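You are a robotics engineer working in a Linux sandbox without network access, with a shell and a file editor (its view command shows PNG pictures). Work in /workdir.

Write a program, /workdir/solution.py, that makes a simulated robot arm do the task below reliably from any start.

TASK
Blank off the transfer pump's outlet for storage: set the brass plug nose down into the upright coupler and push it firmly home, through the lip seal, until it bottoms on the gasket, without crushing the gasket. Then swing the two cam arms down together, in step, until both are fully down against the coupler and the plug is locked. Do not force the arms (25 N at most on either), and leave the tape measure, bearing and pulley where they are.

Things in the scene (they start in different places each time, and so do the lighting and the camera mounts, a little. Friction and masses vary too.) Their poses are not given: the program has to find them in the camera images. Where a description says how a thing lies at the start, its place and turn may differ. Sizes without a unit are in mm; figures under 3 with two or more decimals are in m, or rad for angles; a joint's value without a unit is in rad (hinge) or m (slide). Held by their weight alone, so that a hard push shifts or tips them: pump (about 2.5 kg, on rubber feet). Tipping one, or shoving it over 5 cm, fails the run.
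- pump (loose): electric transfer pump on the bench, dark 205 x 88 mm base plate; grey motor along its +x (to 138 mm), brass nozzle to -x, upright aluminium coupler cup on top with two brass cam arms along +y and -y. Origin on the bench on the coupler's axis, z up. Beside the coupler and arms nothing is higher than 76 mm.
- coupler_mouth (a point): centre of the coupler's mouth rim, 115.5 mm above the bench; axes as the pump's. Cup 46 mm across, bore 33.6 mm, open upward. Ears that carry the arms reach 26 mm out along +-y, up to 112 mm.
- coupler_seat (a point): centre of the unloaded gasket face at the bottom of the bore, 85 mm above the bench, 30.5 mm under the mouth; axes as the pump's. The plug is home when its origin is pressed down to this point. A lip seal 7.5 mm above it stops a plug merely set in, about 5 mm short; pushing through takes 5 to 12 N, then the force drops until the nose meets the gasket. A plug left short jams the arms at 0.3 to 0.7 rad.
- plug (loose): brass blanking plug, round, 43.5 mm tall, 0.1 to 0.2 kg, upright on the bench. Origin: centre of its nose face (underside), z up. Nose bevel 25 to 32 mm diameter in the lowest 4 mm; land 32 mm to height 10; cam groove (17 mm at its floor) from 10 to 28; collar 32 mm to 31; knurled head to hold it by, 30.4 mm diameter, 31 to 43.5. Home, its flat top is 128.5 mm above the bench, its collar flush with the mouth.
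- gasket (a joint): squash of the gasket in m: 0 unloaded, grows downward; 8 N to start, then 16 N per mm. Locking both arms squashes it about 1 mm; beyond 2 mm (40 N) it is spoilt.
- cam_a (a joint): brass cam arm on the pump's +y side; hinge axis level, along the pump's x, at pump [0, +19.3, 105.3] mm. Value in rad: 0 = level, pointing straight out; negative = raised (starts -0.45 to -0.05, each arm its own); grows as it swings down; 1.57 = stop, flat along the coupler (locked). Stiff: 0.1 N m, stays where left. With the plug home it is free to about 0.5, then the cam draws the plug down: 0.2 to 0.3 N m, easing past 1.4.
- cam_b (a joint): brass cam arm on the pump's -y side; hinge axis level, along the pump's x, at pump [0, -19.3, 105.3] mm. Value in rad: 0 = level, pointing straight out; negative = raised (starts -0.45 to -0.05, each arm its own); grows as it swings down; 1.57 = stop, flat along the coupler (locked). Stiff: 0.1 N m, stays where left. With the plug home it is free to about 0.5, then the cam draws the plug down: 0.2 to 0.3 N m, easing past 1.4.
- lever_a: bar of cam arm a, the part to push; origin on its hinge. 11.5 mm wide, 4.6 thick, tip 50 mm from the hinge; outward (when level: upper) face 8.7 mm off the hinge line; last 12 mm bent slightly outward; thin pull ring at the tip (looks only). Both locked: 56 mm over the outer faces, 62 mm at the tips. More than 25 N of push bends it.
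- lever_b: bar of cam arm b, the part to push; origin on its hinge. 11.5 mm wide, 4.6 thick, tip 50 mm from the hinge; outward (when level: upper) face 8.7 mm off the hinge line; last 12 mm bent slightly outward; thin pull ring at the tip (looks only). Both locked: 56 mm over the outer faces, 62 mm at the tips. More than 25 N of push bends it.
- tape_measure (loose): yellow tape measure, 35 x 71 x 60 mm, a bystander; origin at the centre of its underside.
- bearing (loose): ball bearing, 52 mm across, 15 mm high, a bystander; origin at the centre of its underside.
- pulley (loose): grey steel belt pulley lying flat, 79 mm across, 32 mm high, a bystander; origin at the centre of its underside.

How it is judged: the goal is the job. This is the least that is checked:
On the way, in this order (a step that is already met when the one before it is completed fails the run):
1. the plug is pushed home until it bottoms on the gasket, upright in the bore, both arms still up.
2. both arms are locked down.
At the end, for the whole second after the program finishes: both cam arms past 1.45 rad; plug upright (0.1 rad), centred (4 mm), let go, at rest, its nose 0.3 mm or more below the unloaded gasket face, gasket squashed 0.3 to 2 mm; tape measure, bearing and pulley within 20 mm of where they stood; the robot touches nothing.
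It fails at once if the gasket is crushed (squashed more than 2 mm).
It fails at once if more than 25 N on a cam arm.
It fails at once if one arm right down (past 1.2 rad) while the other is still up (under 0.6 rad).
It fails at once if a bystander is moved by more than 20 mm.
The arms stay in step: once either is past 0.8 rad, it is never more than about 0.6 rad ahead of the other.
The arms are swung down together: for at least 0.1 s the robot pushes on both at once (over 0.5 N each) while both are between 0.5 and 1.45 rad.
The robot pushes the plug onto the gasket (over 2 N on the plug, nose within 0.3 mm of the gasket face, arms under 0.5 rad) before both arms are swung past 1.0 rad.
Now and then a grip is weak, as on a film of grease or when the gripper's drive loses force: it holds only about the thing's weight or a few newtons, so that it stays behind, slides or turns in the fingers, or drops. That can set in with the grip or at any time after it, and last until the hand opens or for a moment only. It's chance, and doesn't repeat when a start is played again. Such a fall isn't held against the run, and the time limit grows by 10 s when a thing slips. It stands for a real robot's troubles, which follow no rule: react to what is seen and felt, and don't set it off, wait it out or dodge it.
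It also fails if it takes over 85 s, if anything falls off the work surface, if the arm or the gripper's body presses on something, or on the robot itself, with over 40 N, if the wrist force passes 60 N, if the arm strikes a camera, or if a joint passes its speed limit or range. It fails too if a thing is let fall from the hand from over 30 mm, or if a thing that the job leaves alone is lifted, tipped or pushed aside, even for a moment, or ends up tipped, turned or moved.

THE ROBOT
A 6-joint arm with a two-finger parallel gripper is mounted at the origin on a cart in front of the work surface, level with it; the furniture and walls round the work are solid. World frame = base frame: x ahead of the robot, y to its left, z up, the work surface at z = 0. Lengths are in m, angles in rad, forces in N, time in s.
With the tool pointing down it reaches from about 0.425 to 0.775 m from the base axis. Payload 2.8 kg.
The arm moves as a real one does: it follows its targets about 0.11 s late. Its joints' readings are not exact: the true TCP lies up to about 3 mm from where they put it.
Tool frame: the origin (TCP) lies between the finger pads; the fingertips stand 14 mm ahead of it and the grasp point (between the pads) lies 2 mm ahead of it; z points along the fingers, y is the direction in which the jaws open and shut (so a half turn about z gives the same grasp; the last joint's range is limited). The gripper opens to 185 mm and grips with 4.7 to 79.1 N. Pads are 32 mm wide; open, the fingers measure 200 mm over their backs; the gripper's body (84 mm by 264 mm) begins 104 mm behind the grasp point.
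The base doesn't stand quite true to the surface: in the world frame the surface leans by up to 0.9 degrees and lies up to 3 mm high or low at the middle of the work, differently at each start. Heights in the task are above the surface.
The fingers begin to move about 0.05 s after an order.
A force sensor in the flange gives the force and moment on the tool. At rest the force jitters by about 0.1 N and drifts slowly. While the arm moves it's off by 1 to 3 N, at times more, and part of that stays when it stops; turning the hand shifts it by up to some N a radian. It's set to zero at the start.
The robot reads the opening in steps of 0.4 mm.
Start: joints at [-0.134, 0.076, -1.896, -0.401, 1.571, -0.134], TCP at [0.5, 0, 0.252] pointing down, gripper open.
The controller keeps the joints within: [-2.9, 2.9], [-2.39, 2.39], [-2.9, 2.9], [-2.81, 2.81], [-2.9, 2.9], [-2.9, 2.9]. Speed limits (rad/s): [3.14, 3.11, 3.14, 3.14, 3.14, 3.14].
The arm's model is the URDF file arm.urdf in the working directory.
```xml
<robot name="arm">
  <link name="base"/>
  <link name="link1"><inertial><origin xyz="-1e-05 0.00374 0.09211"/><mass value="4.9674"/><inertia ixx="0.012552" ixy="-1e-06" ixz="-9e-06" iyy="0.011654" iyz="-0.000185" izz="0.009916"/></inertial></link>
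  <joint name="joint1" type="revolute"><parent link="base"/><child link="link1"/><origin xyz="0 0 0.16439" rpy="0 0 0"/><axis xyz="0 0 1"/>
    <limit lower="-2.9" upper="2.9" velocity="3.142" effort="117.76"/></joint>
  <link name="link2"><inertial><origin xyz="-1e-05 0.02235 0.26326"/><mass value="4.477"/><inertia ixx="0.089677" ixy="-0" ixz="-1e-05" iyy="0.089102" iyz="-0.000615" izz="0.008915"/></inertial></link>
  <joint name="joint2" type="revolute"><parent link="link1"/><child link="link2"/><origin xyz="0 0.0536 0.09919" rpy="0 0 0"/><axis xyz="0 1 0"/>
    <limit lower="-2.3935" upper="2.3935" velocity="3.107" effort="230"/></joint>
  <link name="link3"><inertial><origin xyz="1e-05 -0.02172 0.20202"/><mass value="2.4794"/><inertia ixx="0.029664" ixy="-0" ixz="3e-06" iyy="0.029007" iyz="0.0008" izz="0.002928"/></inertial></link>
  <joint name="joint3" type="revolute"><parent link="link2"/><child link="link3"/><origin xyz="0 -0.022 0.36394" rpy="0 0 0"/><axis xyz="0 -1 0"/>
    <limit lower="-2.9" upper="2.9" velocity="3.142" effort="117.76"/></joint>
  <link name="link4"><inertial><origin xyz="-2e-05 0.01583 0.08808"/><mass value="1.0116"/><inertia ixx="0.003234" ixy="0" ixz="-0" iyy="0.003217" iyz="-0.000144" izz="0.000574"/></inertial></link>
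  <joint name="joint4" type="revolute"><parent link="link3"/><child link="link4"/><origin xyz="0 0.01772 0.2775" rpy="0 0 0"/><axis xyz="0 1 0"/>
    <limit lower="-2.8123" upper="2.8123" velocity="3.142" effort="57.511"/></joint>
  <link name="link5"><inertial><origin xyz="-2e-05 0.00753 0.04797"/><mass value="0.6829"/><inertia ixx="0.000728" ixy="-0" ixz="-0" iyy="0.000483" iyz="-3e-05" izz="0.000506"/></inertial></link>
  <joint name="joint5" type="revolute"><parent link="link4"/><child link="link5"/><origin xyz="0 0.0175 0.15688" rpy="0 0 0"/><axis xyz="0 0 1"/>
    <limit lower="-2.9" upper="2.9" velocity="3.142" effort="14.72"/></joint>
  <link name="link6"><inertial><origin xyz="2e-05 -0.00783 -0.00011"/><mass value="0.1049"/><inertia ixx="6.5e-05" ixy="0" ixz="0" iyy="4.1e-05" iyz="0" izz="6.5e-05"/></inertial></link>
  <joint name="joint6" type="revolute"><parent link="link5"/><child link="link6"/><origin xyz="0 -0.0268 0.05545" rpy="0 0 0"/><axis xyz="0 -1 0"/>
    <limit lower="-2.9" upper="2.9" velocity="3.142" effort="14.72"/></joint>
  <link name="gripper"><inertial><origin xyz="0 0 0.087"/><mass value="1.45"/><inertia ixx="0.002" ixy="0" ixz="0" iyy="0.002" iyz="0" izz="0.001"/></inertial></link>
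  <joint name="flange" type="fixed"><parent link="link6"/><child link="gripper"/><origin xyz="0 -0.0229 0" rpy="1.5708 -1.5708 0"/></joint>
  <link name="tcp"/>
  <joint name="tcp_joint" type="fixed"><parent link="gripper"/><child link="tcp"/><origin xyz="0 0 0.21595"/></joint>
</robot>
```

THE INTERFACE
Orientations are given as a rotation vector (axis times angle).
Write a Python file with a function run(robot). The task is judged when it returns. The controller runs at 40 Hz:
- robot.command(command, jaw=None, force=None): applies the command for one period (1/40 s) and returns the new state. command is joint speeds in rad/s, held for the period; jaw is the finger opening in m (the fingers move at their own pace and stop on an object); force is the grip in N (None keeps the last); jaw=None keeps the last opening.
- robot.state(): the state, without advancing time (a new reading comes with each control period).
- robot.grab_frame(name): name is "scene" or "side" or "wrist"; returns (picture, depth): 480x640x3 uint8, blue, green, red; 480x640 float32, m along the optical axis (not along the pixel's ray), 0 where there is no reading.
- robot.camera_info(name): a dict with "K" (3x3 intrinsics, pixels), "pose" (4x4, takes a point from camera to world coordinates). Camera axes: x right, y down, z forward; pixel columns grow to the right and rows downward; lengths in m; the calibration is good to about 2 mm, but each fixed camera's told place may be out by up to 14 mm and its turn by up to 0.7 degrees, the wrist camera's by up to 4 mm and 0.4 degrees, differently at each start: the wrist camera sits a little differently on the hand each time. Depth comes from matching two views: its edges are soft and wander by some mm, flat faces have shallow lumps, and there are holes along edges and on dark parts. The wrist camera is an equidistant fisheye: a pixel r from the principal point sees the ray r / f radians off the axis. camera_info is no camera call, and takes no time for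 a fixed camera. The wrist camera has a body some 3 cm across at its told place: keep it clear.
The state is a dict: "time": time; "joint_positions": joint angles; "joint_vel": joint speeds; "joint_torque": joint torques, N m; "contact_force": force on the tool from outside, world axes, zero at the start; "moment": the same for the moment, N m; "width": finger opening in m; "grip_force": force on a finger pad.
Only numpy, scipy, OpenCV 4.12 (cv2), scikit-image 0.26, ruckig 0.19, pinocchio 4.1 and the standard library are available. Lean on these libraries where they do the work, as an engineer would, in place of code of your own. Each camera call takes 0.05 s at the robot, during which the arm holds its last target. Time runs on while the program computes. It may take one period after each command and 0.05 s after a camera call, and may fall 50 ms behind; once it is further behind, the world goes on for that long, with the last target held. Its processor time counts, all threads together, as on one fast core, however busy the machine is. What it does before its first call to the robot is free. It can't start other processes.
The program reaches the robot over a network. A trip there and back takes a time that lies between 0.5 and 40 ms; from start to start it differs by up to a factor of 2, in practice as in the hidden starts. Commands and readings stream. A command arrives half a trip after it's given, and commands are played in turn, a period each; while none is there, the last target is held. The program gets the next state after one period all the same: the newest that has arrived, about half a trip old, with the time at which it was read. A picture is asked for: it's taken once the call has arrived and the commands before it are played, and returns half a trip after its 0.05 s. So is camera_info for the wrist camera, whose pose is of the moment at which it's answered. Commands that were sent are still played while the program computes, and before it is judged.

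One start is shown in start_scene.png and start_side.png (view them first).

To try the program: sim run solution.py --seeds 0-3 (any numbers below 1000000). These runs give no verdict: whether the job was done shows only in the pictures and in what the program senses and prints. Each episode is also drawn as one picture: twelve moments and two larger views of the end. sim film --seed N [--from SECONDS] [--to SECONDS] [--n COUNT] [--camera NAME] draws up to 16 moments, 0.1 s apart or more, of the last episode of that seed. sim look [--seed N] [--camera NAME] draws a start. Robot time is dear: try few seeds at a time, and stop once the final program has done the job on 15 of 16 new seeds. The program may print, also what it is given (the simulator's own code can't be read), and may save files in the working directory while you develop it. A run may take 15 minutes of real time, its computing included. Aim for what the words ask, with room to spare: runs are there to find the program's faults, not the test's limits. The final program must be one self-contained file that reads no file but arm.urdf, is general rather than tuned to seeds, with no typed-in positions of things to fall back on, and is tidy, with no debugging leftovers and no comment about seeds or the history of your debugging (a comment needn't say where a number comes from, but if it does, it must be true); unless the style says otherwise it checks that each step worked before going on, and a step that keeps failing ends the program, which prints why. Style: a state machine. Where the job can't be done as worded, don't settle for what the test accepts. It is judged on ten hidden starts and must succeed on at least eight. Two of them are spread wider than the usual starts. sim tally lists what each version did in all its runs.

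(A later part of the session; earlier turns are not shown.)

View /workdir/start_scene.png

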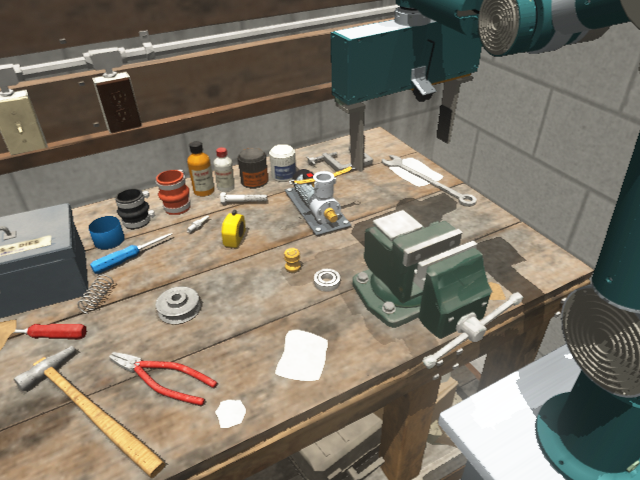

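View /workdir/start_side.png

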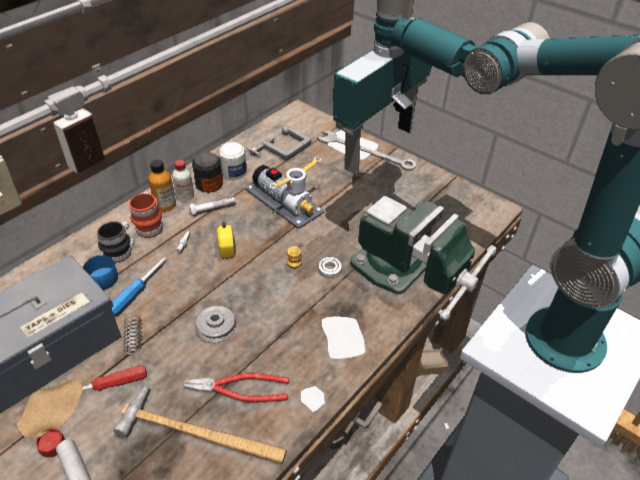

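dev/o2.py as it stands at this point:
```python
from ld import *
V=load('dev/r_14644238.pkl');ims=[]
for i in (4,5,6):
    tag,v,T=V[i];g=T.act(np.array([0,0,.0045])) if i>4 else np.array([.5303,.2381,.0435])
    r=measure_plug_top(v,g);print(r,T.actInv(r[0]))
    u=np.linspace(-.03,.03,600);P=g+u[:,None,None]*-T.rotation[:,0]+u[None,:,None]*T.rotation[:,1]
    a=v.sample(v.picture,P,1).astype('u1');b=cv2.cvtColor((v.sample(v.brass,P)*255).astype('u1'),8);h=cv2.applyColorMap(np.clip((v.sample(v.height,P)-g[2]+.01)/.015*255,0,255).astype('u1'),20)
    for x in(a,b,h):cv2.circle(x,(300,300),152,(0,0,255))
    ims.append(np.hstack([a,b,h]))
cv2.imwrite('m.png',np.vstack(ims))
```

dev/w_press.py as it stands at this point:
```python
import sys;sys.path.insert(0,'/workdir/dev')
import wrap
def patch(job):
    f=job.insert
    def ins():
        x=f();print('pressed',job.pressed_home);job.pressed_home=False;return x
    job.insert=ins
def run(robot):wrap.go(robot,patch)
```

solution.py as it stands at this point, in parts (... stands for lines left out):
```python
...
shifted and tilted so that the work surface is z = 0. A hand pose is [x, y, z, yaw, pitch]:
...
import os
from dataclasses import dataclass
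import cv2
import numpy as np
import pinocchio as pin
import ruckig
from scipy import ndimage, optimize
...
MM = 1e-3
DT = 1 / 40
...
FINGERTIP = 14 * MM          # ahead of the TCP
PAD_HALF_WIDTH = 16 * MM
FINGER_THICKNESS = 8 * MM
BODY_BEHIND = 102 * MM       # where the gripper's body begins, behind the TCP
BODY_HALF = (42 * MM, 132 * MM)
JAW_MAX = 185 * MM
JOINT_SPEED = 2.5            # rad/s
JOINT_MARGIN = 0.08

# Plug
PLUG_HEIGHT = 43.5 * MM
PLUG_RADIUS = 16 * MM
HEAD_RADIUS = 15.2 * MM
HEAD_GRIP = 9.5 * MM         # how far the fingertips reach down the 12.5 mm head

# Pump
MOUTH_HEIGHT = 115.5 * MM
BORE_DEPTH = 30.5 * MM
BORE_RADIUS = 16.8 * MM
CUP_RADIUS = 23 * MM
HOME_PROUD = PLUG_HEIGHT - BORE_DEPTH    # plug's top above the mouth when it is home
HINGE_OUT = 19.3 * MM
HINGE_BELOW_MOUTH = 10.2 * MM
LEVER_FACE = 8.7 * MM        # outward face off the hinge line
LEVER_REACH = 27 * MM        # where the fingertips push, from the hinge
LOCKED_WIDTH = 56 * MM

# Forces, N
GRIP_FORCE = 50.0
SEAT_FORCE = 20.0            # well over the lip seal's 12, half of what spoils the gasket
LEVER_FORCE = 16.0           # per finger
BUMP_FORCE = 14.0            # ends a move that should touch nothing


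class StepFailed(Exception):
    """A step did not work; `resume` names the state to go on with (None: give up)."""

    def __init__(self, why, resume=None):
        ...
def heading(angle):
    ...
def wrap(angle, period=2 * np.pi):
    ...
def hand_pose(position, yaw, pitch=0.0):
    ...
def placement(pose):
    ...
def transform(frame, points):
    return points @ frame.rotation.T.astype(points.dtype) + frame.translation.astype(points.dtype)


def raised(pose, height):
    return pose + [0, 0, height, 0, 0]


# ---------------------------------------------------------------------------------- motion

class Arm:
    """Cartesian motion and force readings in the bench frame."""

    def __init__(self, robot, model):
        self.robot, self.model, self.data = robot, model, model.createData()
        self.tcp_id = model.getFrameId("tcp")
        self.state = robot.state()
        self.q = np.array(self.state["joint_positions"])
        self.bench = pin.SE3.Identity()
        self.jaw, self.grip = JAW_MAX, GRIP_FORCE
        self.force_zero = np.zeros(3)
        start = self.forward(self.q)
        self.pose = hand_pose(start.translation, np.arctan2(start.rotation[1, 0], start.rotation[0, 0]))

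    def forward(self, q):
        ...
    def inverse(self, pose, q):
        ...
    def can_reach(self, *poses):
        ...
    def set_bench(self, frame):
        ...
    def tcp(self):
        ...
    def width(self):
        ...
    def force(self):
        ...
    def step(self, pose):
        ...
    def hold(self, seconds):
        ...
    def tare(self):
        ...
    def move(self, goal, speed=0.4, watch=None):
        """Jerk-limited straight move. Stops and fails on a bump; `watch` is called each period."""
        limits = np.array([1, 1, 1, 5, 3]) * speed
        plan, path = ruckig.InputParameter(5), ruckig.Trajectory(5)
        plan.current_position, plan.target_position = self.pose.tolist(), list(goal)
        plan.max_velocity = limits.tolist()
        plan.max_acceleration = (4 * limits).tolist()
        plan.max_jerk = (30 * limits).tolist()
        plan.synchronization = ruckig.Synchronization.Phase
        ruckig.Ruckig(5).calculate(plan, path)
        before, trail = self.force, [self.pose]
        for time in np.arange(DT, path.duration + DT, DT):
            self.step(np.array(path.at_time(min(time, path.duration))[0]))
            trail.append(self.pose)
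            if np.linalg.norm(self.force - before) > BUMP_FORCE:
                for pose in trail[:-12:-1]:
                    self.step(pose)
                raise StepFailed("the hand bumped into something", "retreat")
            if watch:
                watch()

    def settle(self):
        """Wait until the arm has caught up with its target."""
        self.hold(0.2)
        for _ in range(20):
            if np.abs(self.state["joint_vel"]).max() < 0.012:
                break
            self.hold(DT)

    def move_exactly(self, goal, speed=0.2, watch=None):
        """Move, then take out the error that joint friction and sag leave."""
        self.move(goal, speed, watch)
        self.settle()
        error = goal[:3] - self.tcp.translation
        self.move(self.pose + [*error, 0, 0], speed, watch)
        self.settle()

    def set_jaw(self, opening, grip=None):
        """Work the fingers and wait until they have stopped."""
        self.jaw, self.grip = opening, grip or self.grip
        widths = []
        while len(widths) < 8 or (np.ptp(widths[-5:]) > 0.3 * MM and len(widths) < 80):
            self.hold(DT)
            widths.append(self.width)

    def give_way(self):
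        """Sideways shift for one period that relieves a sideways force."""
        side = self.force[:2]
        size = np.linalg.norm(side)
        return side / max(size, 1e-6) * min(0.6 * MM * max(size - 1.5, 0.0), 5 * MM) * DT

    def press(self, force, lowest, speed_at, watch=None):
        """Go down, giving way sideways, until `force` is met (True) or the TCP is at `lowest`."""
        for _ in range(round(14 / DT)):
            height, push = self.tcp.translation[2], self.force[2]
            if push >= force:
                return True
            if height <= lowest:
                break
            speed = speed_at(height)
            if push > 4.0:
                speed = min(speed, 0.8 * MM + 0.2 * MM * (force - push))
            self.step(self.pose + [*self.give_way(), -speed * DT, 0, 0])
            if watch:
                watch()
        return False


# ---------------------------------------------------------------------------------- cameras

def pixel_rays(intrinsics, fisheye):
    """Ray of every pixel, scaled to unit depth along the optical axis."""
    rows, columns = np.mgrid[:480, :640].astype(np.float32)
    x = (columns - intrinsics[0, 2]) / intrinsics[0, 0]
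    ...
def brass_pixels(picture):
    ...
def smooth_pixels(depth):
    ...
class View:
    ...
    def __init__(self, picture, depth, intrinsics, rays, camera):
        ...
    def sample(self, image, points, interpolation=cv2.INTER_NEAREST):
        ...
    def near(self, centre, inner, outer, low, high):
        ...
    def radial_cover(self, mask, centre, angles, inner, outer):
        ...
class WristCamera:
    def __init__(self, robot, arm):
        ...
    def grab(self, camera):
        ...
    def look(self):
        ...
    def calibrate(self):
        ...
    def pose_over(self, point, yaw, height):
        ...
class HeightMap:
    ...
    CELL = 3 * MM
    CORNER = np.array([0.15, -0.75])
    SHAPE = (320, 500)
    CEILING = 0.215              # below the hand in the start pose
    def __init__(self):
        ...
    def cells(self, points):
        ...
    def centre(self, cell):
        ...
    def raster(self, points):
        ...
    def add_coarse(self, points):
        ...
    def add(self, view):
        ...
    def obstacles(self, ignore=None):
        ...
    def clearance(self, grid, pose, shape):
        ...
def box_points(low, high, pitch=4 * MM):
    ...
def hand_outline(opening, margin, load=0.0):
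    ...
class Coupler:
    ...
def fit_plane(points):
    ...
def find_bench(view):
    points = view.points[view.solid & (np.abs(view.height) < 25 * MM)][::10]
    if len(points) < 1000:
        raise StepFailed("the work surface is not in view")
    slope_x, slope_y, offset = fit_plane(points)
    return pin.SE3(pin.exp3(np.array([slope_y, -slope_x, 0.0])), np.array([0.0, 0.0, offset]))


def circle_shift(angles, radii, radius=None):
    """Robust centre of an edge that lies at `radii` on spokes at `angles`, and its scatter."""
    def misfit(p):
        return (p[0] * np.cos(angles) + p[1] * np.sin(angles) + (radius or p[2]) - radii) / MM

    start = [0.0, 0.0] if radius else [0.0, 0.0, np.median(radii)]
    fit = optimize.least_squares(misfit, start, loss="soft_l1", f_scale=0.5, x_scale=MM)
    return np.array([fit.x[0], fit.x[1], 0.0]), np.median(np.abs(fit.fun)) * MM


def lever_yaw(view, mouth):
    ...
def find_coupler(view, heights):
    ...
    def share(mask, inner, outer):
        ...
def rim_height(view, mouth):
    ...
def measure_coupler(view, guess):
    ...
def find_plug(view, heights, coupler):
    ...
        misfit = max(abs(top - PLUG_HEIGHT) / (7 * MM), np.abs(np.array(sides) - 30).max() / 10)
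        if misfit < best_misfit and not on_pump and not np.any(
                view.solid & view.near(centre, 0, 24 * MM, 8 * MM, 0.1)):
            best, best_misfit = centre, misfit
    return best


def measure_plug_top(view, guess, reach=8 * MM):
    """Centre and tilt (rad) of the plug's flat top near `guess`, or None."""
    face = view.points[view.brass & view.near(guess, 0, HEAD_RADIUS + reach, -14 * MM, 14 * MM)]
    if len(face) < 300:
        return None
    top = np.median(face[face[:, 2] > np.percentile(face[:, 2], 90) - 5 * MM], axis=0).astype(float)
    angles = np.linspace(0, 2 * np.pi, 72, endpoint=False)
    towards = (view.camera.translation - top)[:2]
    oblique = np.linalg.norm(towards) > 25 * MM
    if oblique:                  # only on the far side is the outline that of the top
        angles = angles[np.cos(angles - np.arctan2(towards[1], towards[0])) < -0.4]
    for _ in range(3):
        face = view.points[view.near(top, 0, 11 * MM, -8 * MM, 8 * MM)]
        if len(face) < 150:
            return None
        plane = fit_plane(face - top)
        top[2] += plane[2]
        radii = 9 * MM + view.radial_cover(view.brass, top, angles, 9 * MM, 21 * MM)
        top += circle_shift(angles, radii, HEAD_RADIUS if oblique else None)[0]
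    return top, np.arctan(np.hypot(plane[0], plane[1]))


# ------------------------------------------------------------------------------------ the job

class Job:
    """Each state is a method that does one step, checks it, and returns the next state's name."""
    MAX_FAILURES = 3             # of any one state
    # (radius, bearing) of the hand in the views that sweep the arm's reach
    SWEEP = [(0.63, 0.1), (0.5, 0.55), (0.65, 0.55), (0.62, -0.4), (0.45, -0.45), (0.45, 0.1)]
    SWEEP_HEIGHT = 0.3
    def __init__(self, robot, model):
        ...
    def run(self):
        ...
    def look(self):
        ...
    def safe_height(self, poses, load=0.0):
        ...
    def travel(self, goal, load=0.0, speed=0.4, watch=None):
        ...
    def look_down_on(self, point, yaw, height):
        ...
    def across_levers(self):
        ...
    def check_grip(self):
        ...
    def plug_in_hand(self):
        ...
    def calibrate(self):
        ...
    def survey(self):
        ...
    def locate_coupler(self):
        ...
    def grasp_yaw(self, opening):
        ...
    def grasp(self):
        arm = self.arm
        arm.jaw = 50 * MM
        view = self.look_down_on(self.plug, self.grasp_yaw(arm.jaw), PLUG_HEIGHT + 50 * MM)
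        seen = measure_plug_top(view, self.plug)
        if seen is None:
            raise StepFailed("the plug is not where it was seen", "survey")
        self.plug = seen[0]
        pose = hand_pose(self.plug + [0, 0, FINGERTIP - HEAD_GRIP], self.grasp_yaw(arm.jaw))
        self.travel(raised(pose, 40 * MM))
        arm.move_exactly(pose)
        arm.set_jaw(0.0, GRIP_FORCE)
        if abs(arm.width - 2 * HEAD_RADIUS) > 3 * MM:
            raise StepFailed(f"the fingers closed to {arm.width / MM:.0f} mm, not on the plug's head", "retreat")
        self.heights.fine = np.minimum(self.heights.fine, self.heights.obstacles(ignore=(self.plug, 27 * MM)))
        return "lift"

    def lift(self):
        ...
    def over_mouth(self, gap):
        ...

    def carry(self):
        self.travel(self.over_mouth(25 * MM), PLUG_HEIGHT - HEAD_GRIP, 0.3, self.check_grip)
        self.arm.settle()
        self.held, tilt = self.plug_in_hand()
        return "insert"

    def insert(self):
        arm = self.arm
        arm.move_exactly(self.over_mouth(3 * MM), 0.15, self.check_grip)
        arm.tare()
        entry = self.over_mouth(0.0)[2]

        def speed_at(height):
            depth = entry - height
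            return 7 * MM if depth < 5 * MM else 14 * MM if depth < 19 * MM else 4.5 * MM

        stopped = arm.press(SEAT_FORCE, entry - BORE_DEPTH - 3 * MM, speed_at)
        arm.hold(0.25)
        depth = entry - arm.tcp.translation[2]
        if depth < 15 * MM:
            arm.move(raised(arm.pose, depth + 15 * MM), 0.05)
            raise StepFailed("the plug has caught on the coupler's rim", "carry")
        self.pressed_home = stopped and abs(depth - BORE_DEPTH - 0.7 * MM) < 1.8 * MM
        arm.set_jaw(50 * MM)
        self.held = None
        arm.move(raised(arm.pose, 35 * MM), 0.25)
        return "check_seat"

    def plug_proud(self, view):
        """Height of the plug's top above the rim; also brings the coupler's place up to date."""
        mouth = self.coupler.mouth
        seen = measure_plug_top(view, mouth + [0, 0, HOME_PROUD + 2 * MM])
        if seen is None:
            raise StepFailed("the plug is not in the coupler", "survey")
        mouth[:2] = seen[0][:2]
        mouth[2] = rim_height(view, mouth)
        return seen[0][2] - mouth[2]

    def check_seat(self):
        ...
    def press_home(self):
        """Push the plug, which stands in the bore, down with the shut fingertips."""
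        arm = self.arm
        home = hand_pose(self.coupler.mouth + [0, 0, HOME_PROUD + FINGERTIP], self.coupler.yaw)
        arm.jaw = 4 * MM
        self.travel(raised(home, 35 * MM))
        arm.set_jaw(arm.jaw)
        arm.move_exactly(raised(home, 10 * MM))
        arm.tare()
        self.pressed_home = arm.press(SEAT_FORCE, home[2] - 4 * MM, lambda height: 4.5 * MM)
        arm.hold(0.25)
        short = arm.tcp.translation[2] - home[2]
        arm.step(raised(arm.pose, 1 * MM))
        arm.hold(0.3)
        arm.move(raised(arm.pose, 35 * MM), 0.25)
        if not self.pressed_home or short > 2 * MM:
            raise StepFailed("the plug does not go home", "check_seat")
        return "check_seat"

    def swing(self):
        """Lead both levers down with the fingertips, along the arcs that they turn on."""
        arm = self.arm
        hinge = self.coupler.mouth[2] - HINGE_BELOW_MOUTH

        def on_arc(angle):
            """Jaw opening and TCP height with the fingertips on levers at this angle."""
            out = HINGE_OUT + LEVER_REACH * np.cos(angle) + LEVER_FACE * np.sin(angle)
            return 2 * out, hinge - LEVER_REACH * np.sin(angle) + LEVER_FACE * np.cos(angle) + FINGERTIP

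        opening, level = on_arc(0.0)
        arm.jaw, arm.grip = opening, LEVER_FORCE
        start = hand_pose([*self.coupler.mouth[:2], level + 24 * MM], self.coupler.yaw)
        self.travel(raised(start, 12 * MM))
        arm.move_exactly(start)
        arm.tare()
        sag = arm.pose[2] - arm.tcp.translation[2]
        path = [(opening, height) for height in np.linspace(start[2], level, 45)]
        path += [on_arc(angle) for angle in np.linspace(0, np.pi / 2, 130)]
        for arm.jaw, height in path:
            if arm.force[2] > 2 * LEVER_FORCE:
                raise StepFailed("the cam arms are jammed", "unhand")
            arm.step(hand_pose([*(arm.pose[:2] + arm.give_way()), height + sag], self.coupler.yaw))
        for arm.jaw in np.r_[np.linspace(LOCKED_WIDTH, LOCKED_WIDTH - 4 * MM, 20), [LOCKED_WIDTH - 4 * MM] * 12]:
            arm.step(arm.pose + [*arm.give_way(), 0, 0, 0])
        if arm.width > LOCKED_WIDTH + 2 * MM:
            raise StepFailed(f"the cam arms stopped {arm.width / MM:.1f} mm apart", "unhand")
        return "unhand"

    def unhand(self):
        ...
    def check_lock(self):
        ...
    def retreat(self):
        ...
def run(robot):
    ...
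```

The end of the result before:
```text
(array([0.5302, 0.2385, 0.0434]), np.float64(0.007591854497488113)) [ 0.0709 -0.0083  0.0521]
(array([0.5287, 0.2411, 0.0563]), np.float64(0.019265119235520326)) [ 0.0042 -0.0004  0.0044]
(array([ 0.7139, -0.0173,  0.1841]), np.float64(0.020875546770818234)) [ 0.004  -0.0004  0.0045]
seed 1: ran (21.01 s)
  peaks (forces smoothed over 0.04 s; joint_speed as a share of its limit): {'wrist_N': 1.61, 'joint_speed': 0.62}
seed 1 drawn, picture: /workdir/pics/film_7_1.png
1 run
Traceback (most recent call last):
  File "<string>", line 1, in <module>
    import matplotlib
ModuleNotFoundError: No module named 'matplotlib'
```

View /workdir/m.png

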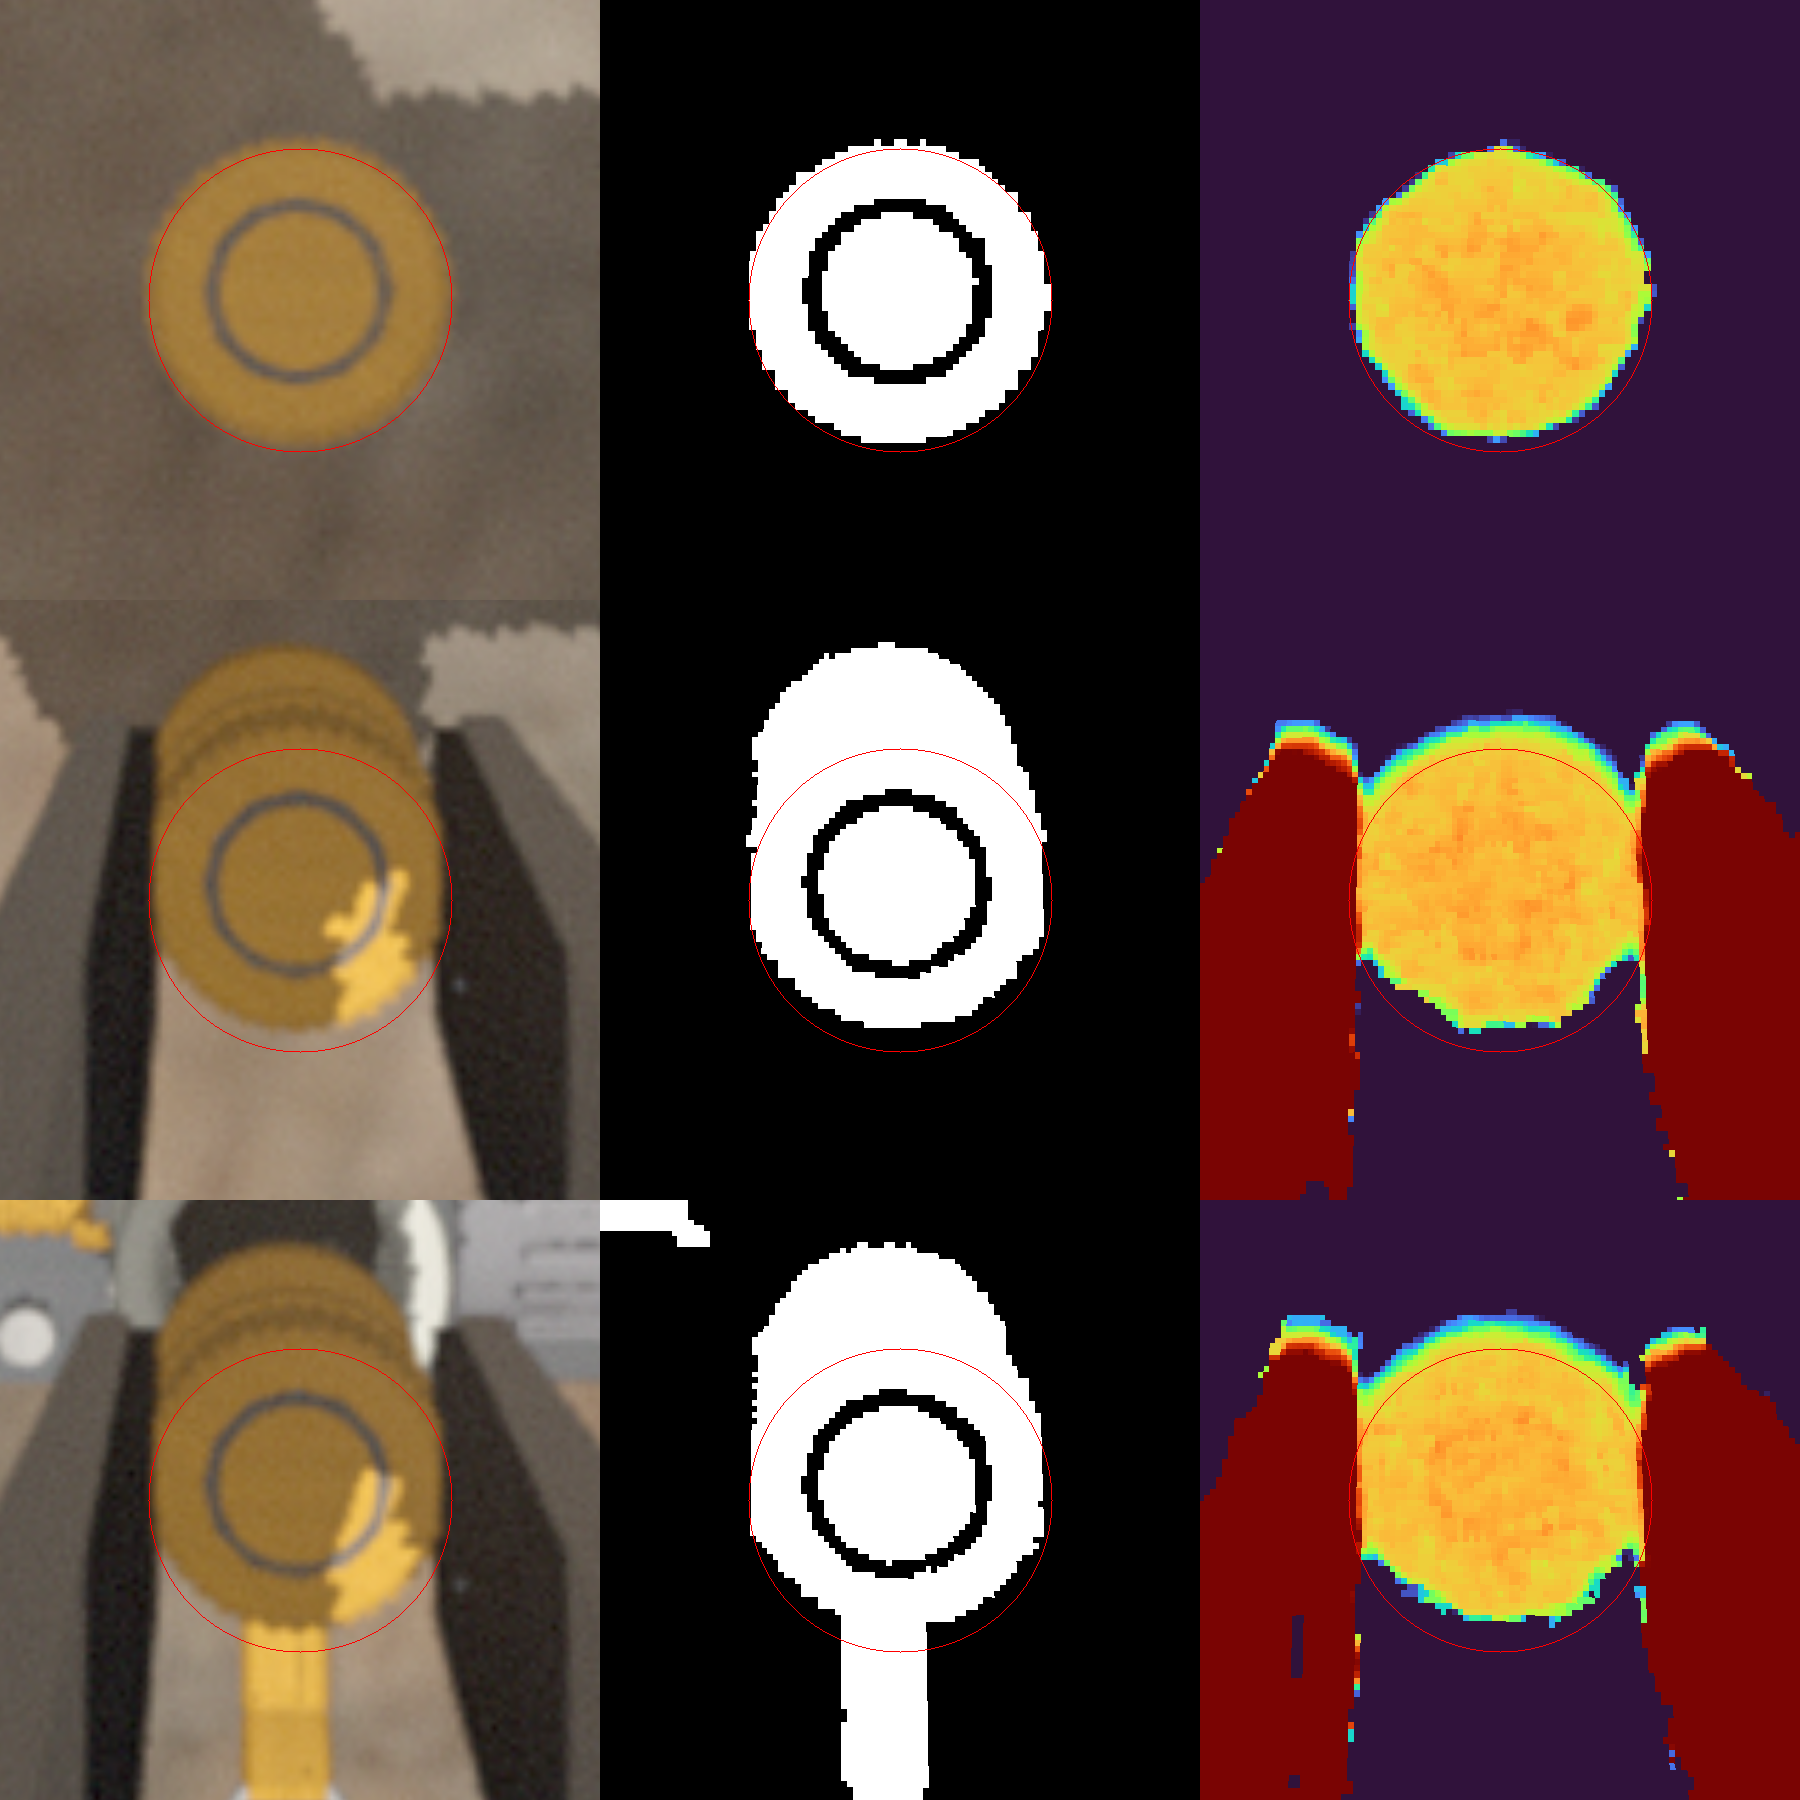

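```bash
cd /workdir; cat > dev/plot.py <<'E'
import numpy as np,cv2
def plot(t,panels,name='m.png',W=1800,H=260):
    out=[]
    for title,ys in panels:
        im=np.full((H,W,3),255,'u1');lo=min(np.min(y) for y in ys);hi=max(np.max(y) for y in ys)+1e-9
        X=lambda t_:(60+(t_-t[0])/(t[-1]-t[0])*(W-70));Y=lambda y:H-15-(y-lo)/(hi-lo)*(H-30)
        for s in np.arange(np.ceil(t[0]),t[-1]):cv2.line(im,(int(X(s)),0),(int(X(s)),H),(225,)*3);cv2.putText(im,f'{s:.0f}',(int(X(s)),H-2),0,.4,0)
        for v in np.linspace(lo,hi,6):cv2.line(im,(60,int(Y(v))),(W,int(Y(v))),(225,)*3);cv2.putText(im,f'{v:.1f}',(2,int(Y(v))),0,.45,0)
        for y,c in zip(ys,[(0,0,255),(0,160,0),(255,0,0),(0,0,0),(200,0,200),(0,180,200)]):cv2.polylines(im,[np.c_[X(t),Y(y)].astype('i4')],False,c,1,16)
        cv2.putText(im,title,(80,18),0,.6,0);out.append(im)
    cv2.imwrite(name,np.vstack(out))
E
cd dev; python -c "
from plot import *
L=np.load('sysid.npy');t=L[:,0];qc=L[:,1:7];q=L[:,7:13];tau=L[:,13:19];pc=L[:,19:22];p=L[:,22:25]
plot(t,[('z',[pc[:,2]*1e3,p[:,2]*1e3]),('act-cmd xyz',list((p-pc).T*1e3)),('q err mrad',list((q-qc).T[:4]*1e3)),('q2',[qc[:,1]*1e3,q[:,1]*1e3]),('q3',[qc[:,2]*1e3,q[:,2]*1e3]),('tau',list((tau-tau.mean(0)).T[:4])),('F',list(L[:,25:28].T))],'../m.png')"
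```

View /workdir/m.png

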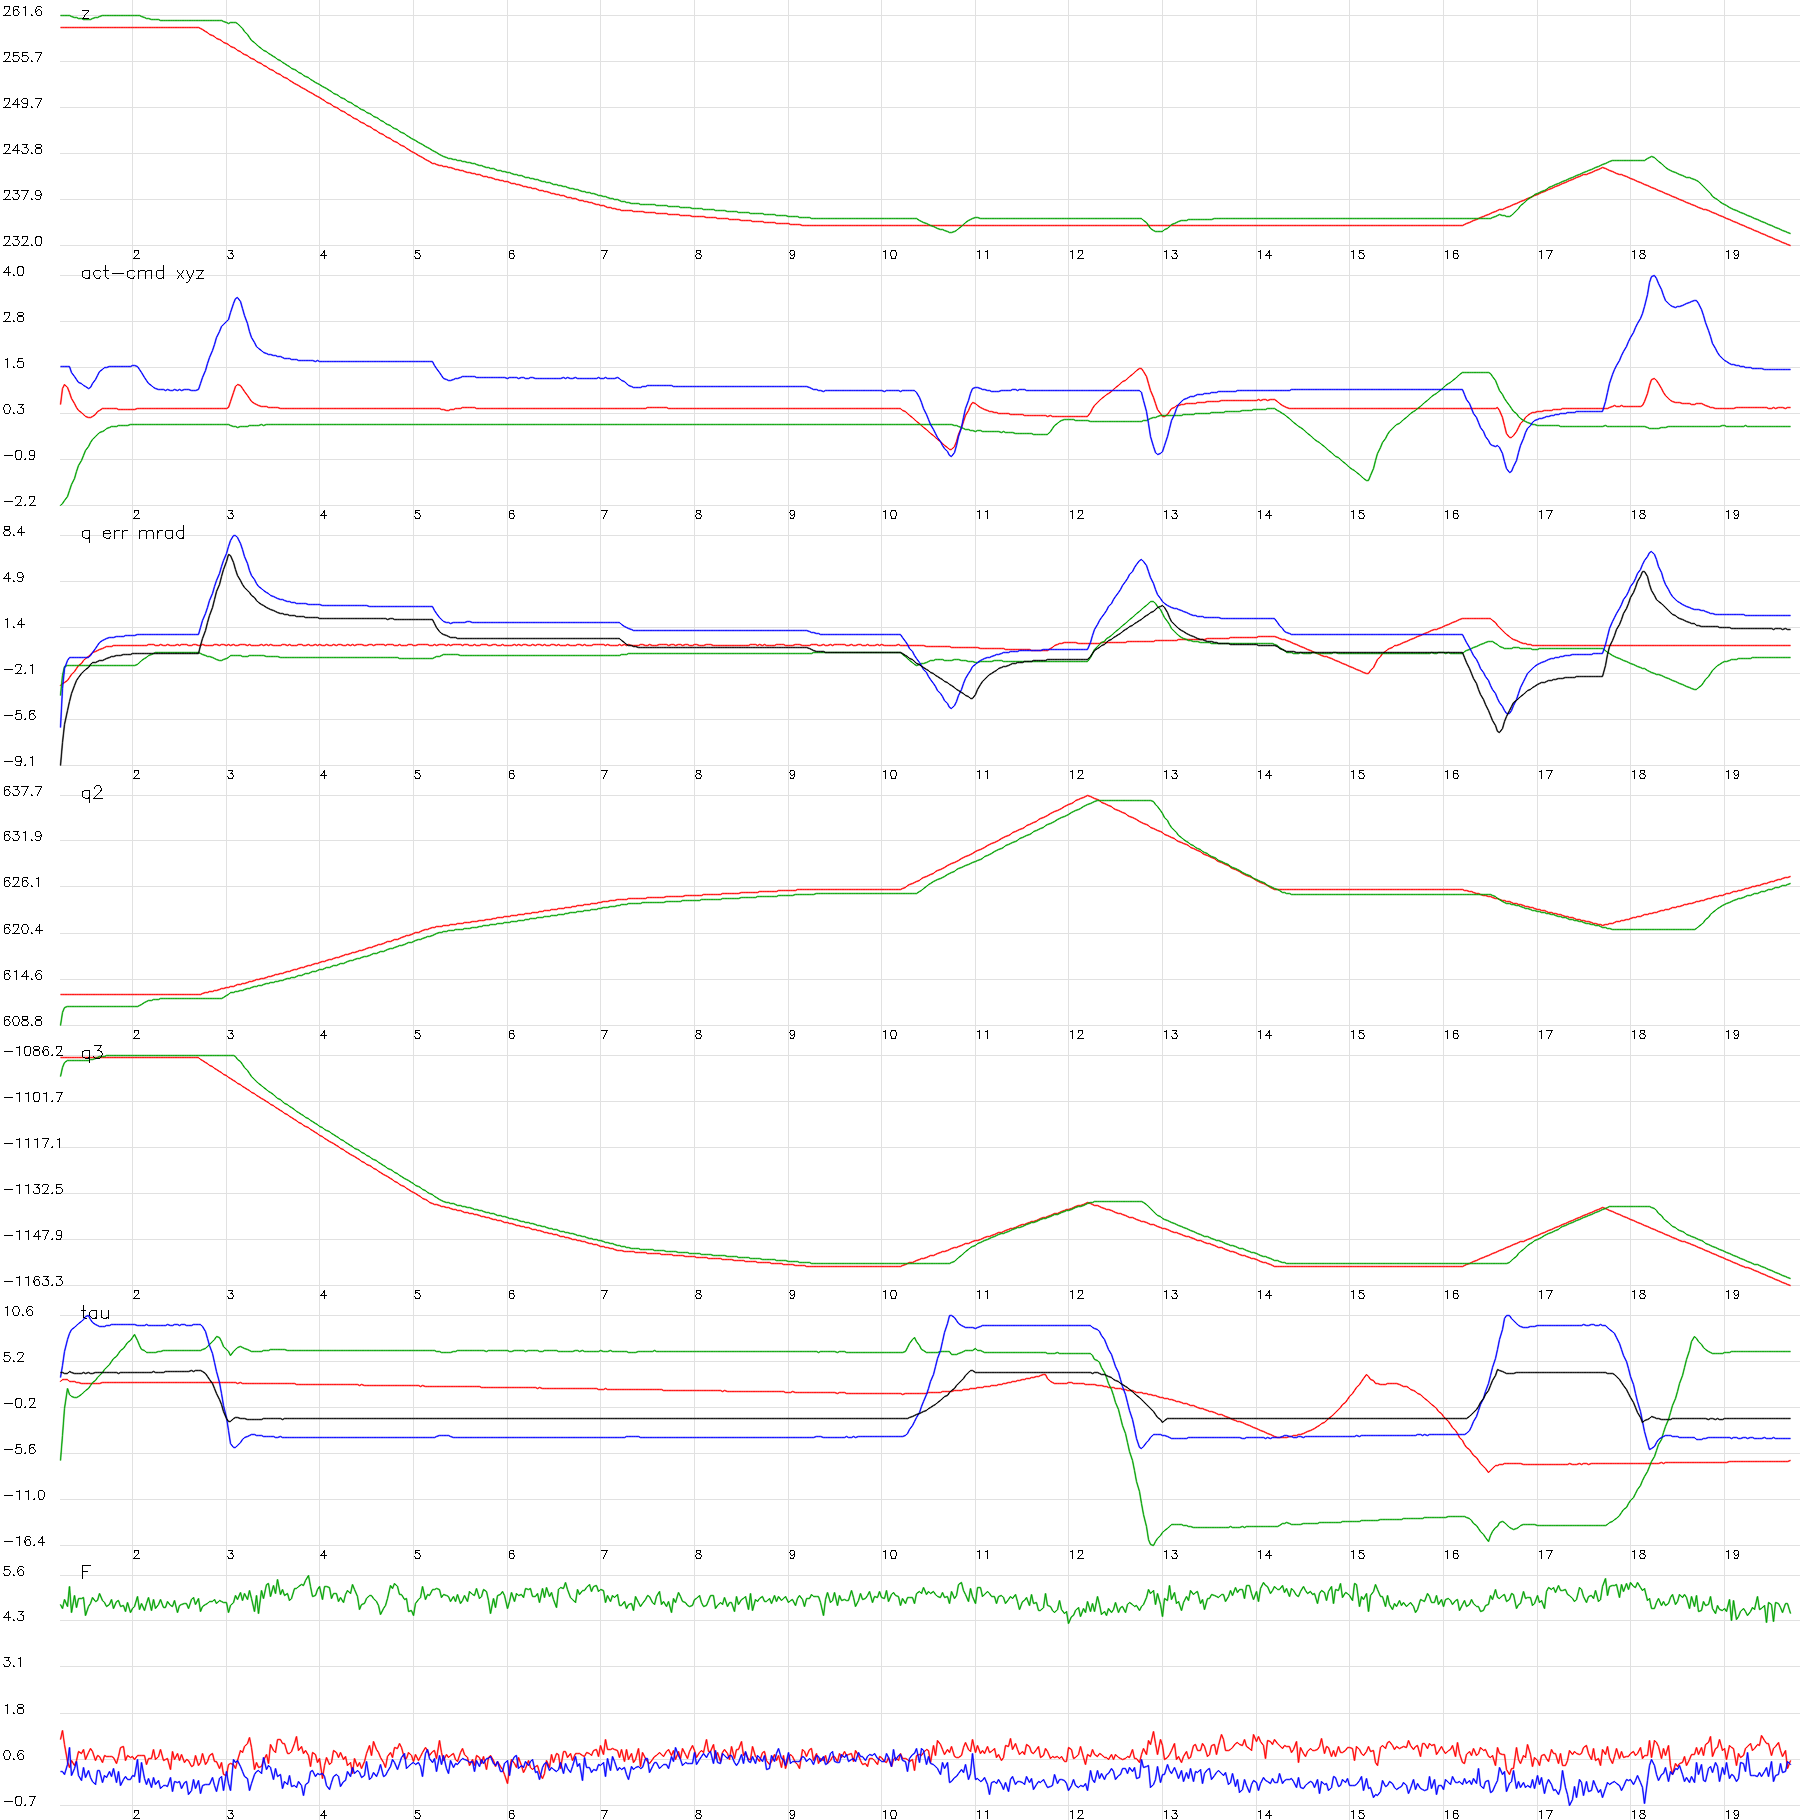

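```bash
cd /workdir; python - <<'E'
s=open('solution.py').read()
def rep(a,b):
    global s
    assert s.count(a)==1,(s.count(a),a)
    s=s.replace(a,b)
def between(a,b,new):
    global s
    i=s.index(a);j=s.index(b,i);s=s[:i]+new+s[j:]
rep("JOINT_MARGIN = 0.08\n","JOINT_MARGIN = 0.08\nSTART_JOINTS = np.array([-0.134, 0.076, -1.896, -0.401, 1.571, -0.134])\n")
rep('''        self.q = np.array(self.state["joint_positions"])
''','''        self.q = np.array(self.state["joint_positions"])      # the controller's target
        if np.abs(self.q - START_JOINTS).max() < 0.003:       # the first reading includes some sag
            self.q = START_JOINTS.copy()
''')
rep("if np.linalg.norm(self.force - before) > BUMP_FORCE:","if min(np.linalg.norm(self.force - before), np.linalg.norm(self.force)) > BUMP_FORCE:")
between("    def settle(self):","    def set_jaw",'''    def settle(self, tolerance=2 * MM):
        """Wait, a second at most, until the arm is still and near its target."""
        self.hold(0.2)
        for _ in range(32):
            if (np.abs(self.state["joint_vel"]).max() < 0.012
                    and np.linalg.norm(self.tcp.translation - self.pose[:3]) < tolerance):
                break
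            self.hold(DT)

''')
between("    def press(self","# ------------------------------------------------------------------------------"[:20],'''    def press(self, lowest, profile, watch=None):
        """Go down, giving way sideways, until stopped (True) or the TCP is at `lowest` (False).

        profile(height) gives the speed and the force that stops the hand. The joints stick
        whenever they reverse, so this is one unbroken stroke.
        """
        for _ in range(round(14 / DT)):
            height, push = self.tcp.translation[2], self.force[2]
            speed, force = profile(height)
            if push >= force:
                return True
            if height <= lowest:
                break
            if push > 4.0:
                speed = min(speed, 0.6 * MM + 0.2 * MM * (force - push))
            self.step(self.pose + [*self.give_way(), -speed * DT, 0, 0])
            if watch:
                watch()
        return False


''')
between("def measure_plug_top","# ------------------------------------------------------------------------------------ the job",'''def measure_plug_top(view, guess):
    """Centre of the ring engraved in the plug's flat top near `guess`, and its tilt; or None."""
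    face = view.points[view.brass & view.solid & view.near(guess, 0, HEAD_RADIUS + 8 * MM, -12 * MM, 14 * MM)]
    if len(face) < 300:
        return None
    top = np.mean(face[face[:, 2] > np.percentile(face[:, 2], 90) - 5 * MM], axis=0).astype(float)
    blue, green, _ = cv2.split(view.picture.astype(np.float32))
    paleness = (blue + 1) / (green + 1)
    angles = np.linspace(0, 2 * np.pi, 48, endpoint=False)
    radii = np.arange(4, 13, 0.2) * MM
    for _ in range(3):
        face = view.points[view.near(top, 0, 11 * MM, -8 * MM, 8 * MM)]
        if len(face) < 150:
            return None
        plane = fit_plane(face - top)
        top[2] += plane[2]
        spokes = np.array([heading(a) for a in angles])[:, None] * radii[None, :, None]
        spokes[..., 2] = spokes[..., :2] @ plane[:2]
        profile = ndimage.gaussian_filter1d(view.sample(paleness, top + spokes, cv2.INTER_LINEAR), 2, axis=1)
        ring = radii[np.argmax(profile, axis=1)]
        shift, scatter = circle_shift(angles, ring)
        top += shift
    if scatter > 0.5 * MM or abs(np.median(ring) - RING_RADIUS) > 1 * MM:
        return None
    return top, np.arctan(np.hypot(plane[0], plane[1]))


''')
rep("HEAD_GRIP =","RING_RADIUS = 8.7 * MM       # of the ring engraved in the top, as the wrist camera sees it\nHEAD_GRIP =")
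between("def circle_shift","    return np.array([fit.x[0]",'''def circle_shift(angles, radii):
    """Robust centre of an edge that lies at `radii` on spokes at `angles`, and its scatter."""
    def misfit(p):
        return p[0] * np.cos(angles) + p[1] * np.sin(angles) + p[2] - radii / MM

    fit = optimize.least_squares(misfit, [0.0, 0.0, np.median(radii) / MM], loss="soft_l1", f_scale=0.3)
''')
rep("np.array([fit.x[0], fit.x[1], 0.0]),","np.array([fit.x[0], fit.x[1], 0.0]) * MM,")
rep("        arm.move_exactly(pose)\n","        arm.move(pose, 0.08)\n        arm.settle(0.7 * MM)\n")
between("    def insert(self):","    def plug_proud",'''    def insert(self):
        """Lower the plug into the bore and push it on, through the seal, onto the gasket."""
        arm = self.arm
        arm.move(self.over_mouth(22 * MM), 0.1, self.check_grip)
        arm.settle(0.7 * MM)
        arm.tare()
        entry = self.over_mouth(0.0)[2]

        def profile(height):
            speed = np.interp((entry - height) / MM, [-10, -3, 4, 7, 16, 20], [30, 7, 7, 16, 16, 4.5]) * MM
            return speed, RIM_FORCE if entry - height < 6 * MM else SEAT_FORCE

        stopped = arm.press(entry - BORE_DEPTH - 3 * MM, profile)
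        arm.hold(0.2)
        depth, side = entry - arm.tcp.translation[2], arm.force[:2]
        if depth < 15 * MM:
            self.coupler.mouth[:2] += 1.3 * MM * side / max(np.linalg.norm(side), 2.0)
            arm.move(raised(arm.pose, depth + 22 * MM), 0.1)
            raise StepFailed("the plug has caught in the coupler's mouth", "carry")
        self.pressed_home = stopped and abs(depth - BORE_DEPTH - 0.7 * MM) < 1.8 * MM
        print('depth',depth,stopped,arm.force)#DBG
        arm.set_jaw(50 * MM)
        self.held = None
        arm.move(raised(arm.pose, 35 * MM), 0.25)
        return "check_seat"

''')
rep("LEVER_FORCE =","RIM_FORCE = 9.0              # more than the nose's bevel needs to find the bore\nLEVER_FORCE =")
rep('''        arm.move_exactly(raised(home, 10 * MM))
        arm.tare()
        self.pressed_home = arm.press(SEAT_FORCE, home[2] - 4 * MM, lambda height: 4.5 * MM)
''','''        arm.tare()
        self.pressed_home = arm.press(home[2] - 4 * MM, lambda height: (
            np.interp((height - home[2]) / MM, [9, 18], [4.5, 35]) * MM, SEAT_FORCE))
''')
rep('''        arm.step(raised(arm.pose, 1 * MM))
        arm.hold(0.3)
''',"        print('short',short,arm.force)#DBG\n")
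rep('''        start = hand_pose([*self.coupler.mouth[:2], level + 24 * MM], self.coupler.yaw)
        self.travel(raised(start, 12 * MM))
        arm.move_exactly(start)
        arm.tare()
        sag = arm.pose[2] - arm.tcp.translation[2]
''','''        start = hand_pose([*self.coupler.mouth[:2], level + 36 * MM], self.coupler.yaw)
        self.travel(start)
        arm.settle(0.7 * MM)
        arm.tare()
''')
rep("height + sag]","height]")
rep("level, 45)","level, 55)")
open('solution.py','w').write(s)
E
python dev/o2.py; sim run dev/w_press.py --seeds 1
```

```text
(array([0.5299, 0.2389, 0.0434]), np.float64(0.010877221231550554)) [ 0.0714 -0.0085  0.0521]
seed 1: ran (28.25 s, 0.73 s of it while the program computed)
  peaks (forces smoothed over 0.04 s; joint_speed as a share of its limit): {'wrist_N': 3.2, 'joint_speed': 0.7}
  printed:
      0.0 s  calibrate
    [[-2.2899 -3.3945 -2.    ]
     [-2.4331 -3.1841 -3.1   ]]
      0.1 s  survey
      0.1 s  locate_coupler
      2.1 s  grasp
      6.2 s  lift
             lift failed: the plug is not in the fingers
      6.9 s  retreat
      8.6 s  survey
     10.2 s  locate_coupler
     12.0 s  grasp
     16.3 s  lift
             lift failed: the plug is not in the fingers
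     16.9 s  retreat
     18.6 s  survey
     20.3 s  locate_coupler
     22.0 s  grasp
     26.2 s  lift
             lift failed: the plug is not in the fingers
    Giving up in 'lift': the plug is not in the fingers
    mount [ 0.0678 -0.0072 -0.1936] coupler Coupler(mouth=array([ 0.7138, -0.0152,  0.1148]), yaw=np.float64(0.3546436269757036)) plug [0.5301 0.2384 0.0433]
    /workdir/dev/r_14862023.pkl
seed 1 drawn, picture: /workdir/pics/film_8_1.png
1 run
Traceback (most recent call last):
  File "/workdir/dev/o2.py", line 5, in <module>
    r=measure_plug_top(v,g);print(r,T.actInv(r[0]))
                                             ~^^^
TypeError: 'NoneType' object is not subscriptable
```

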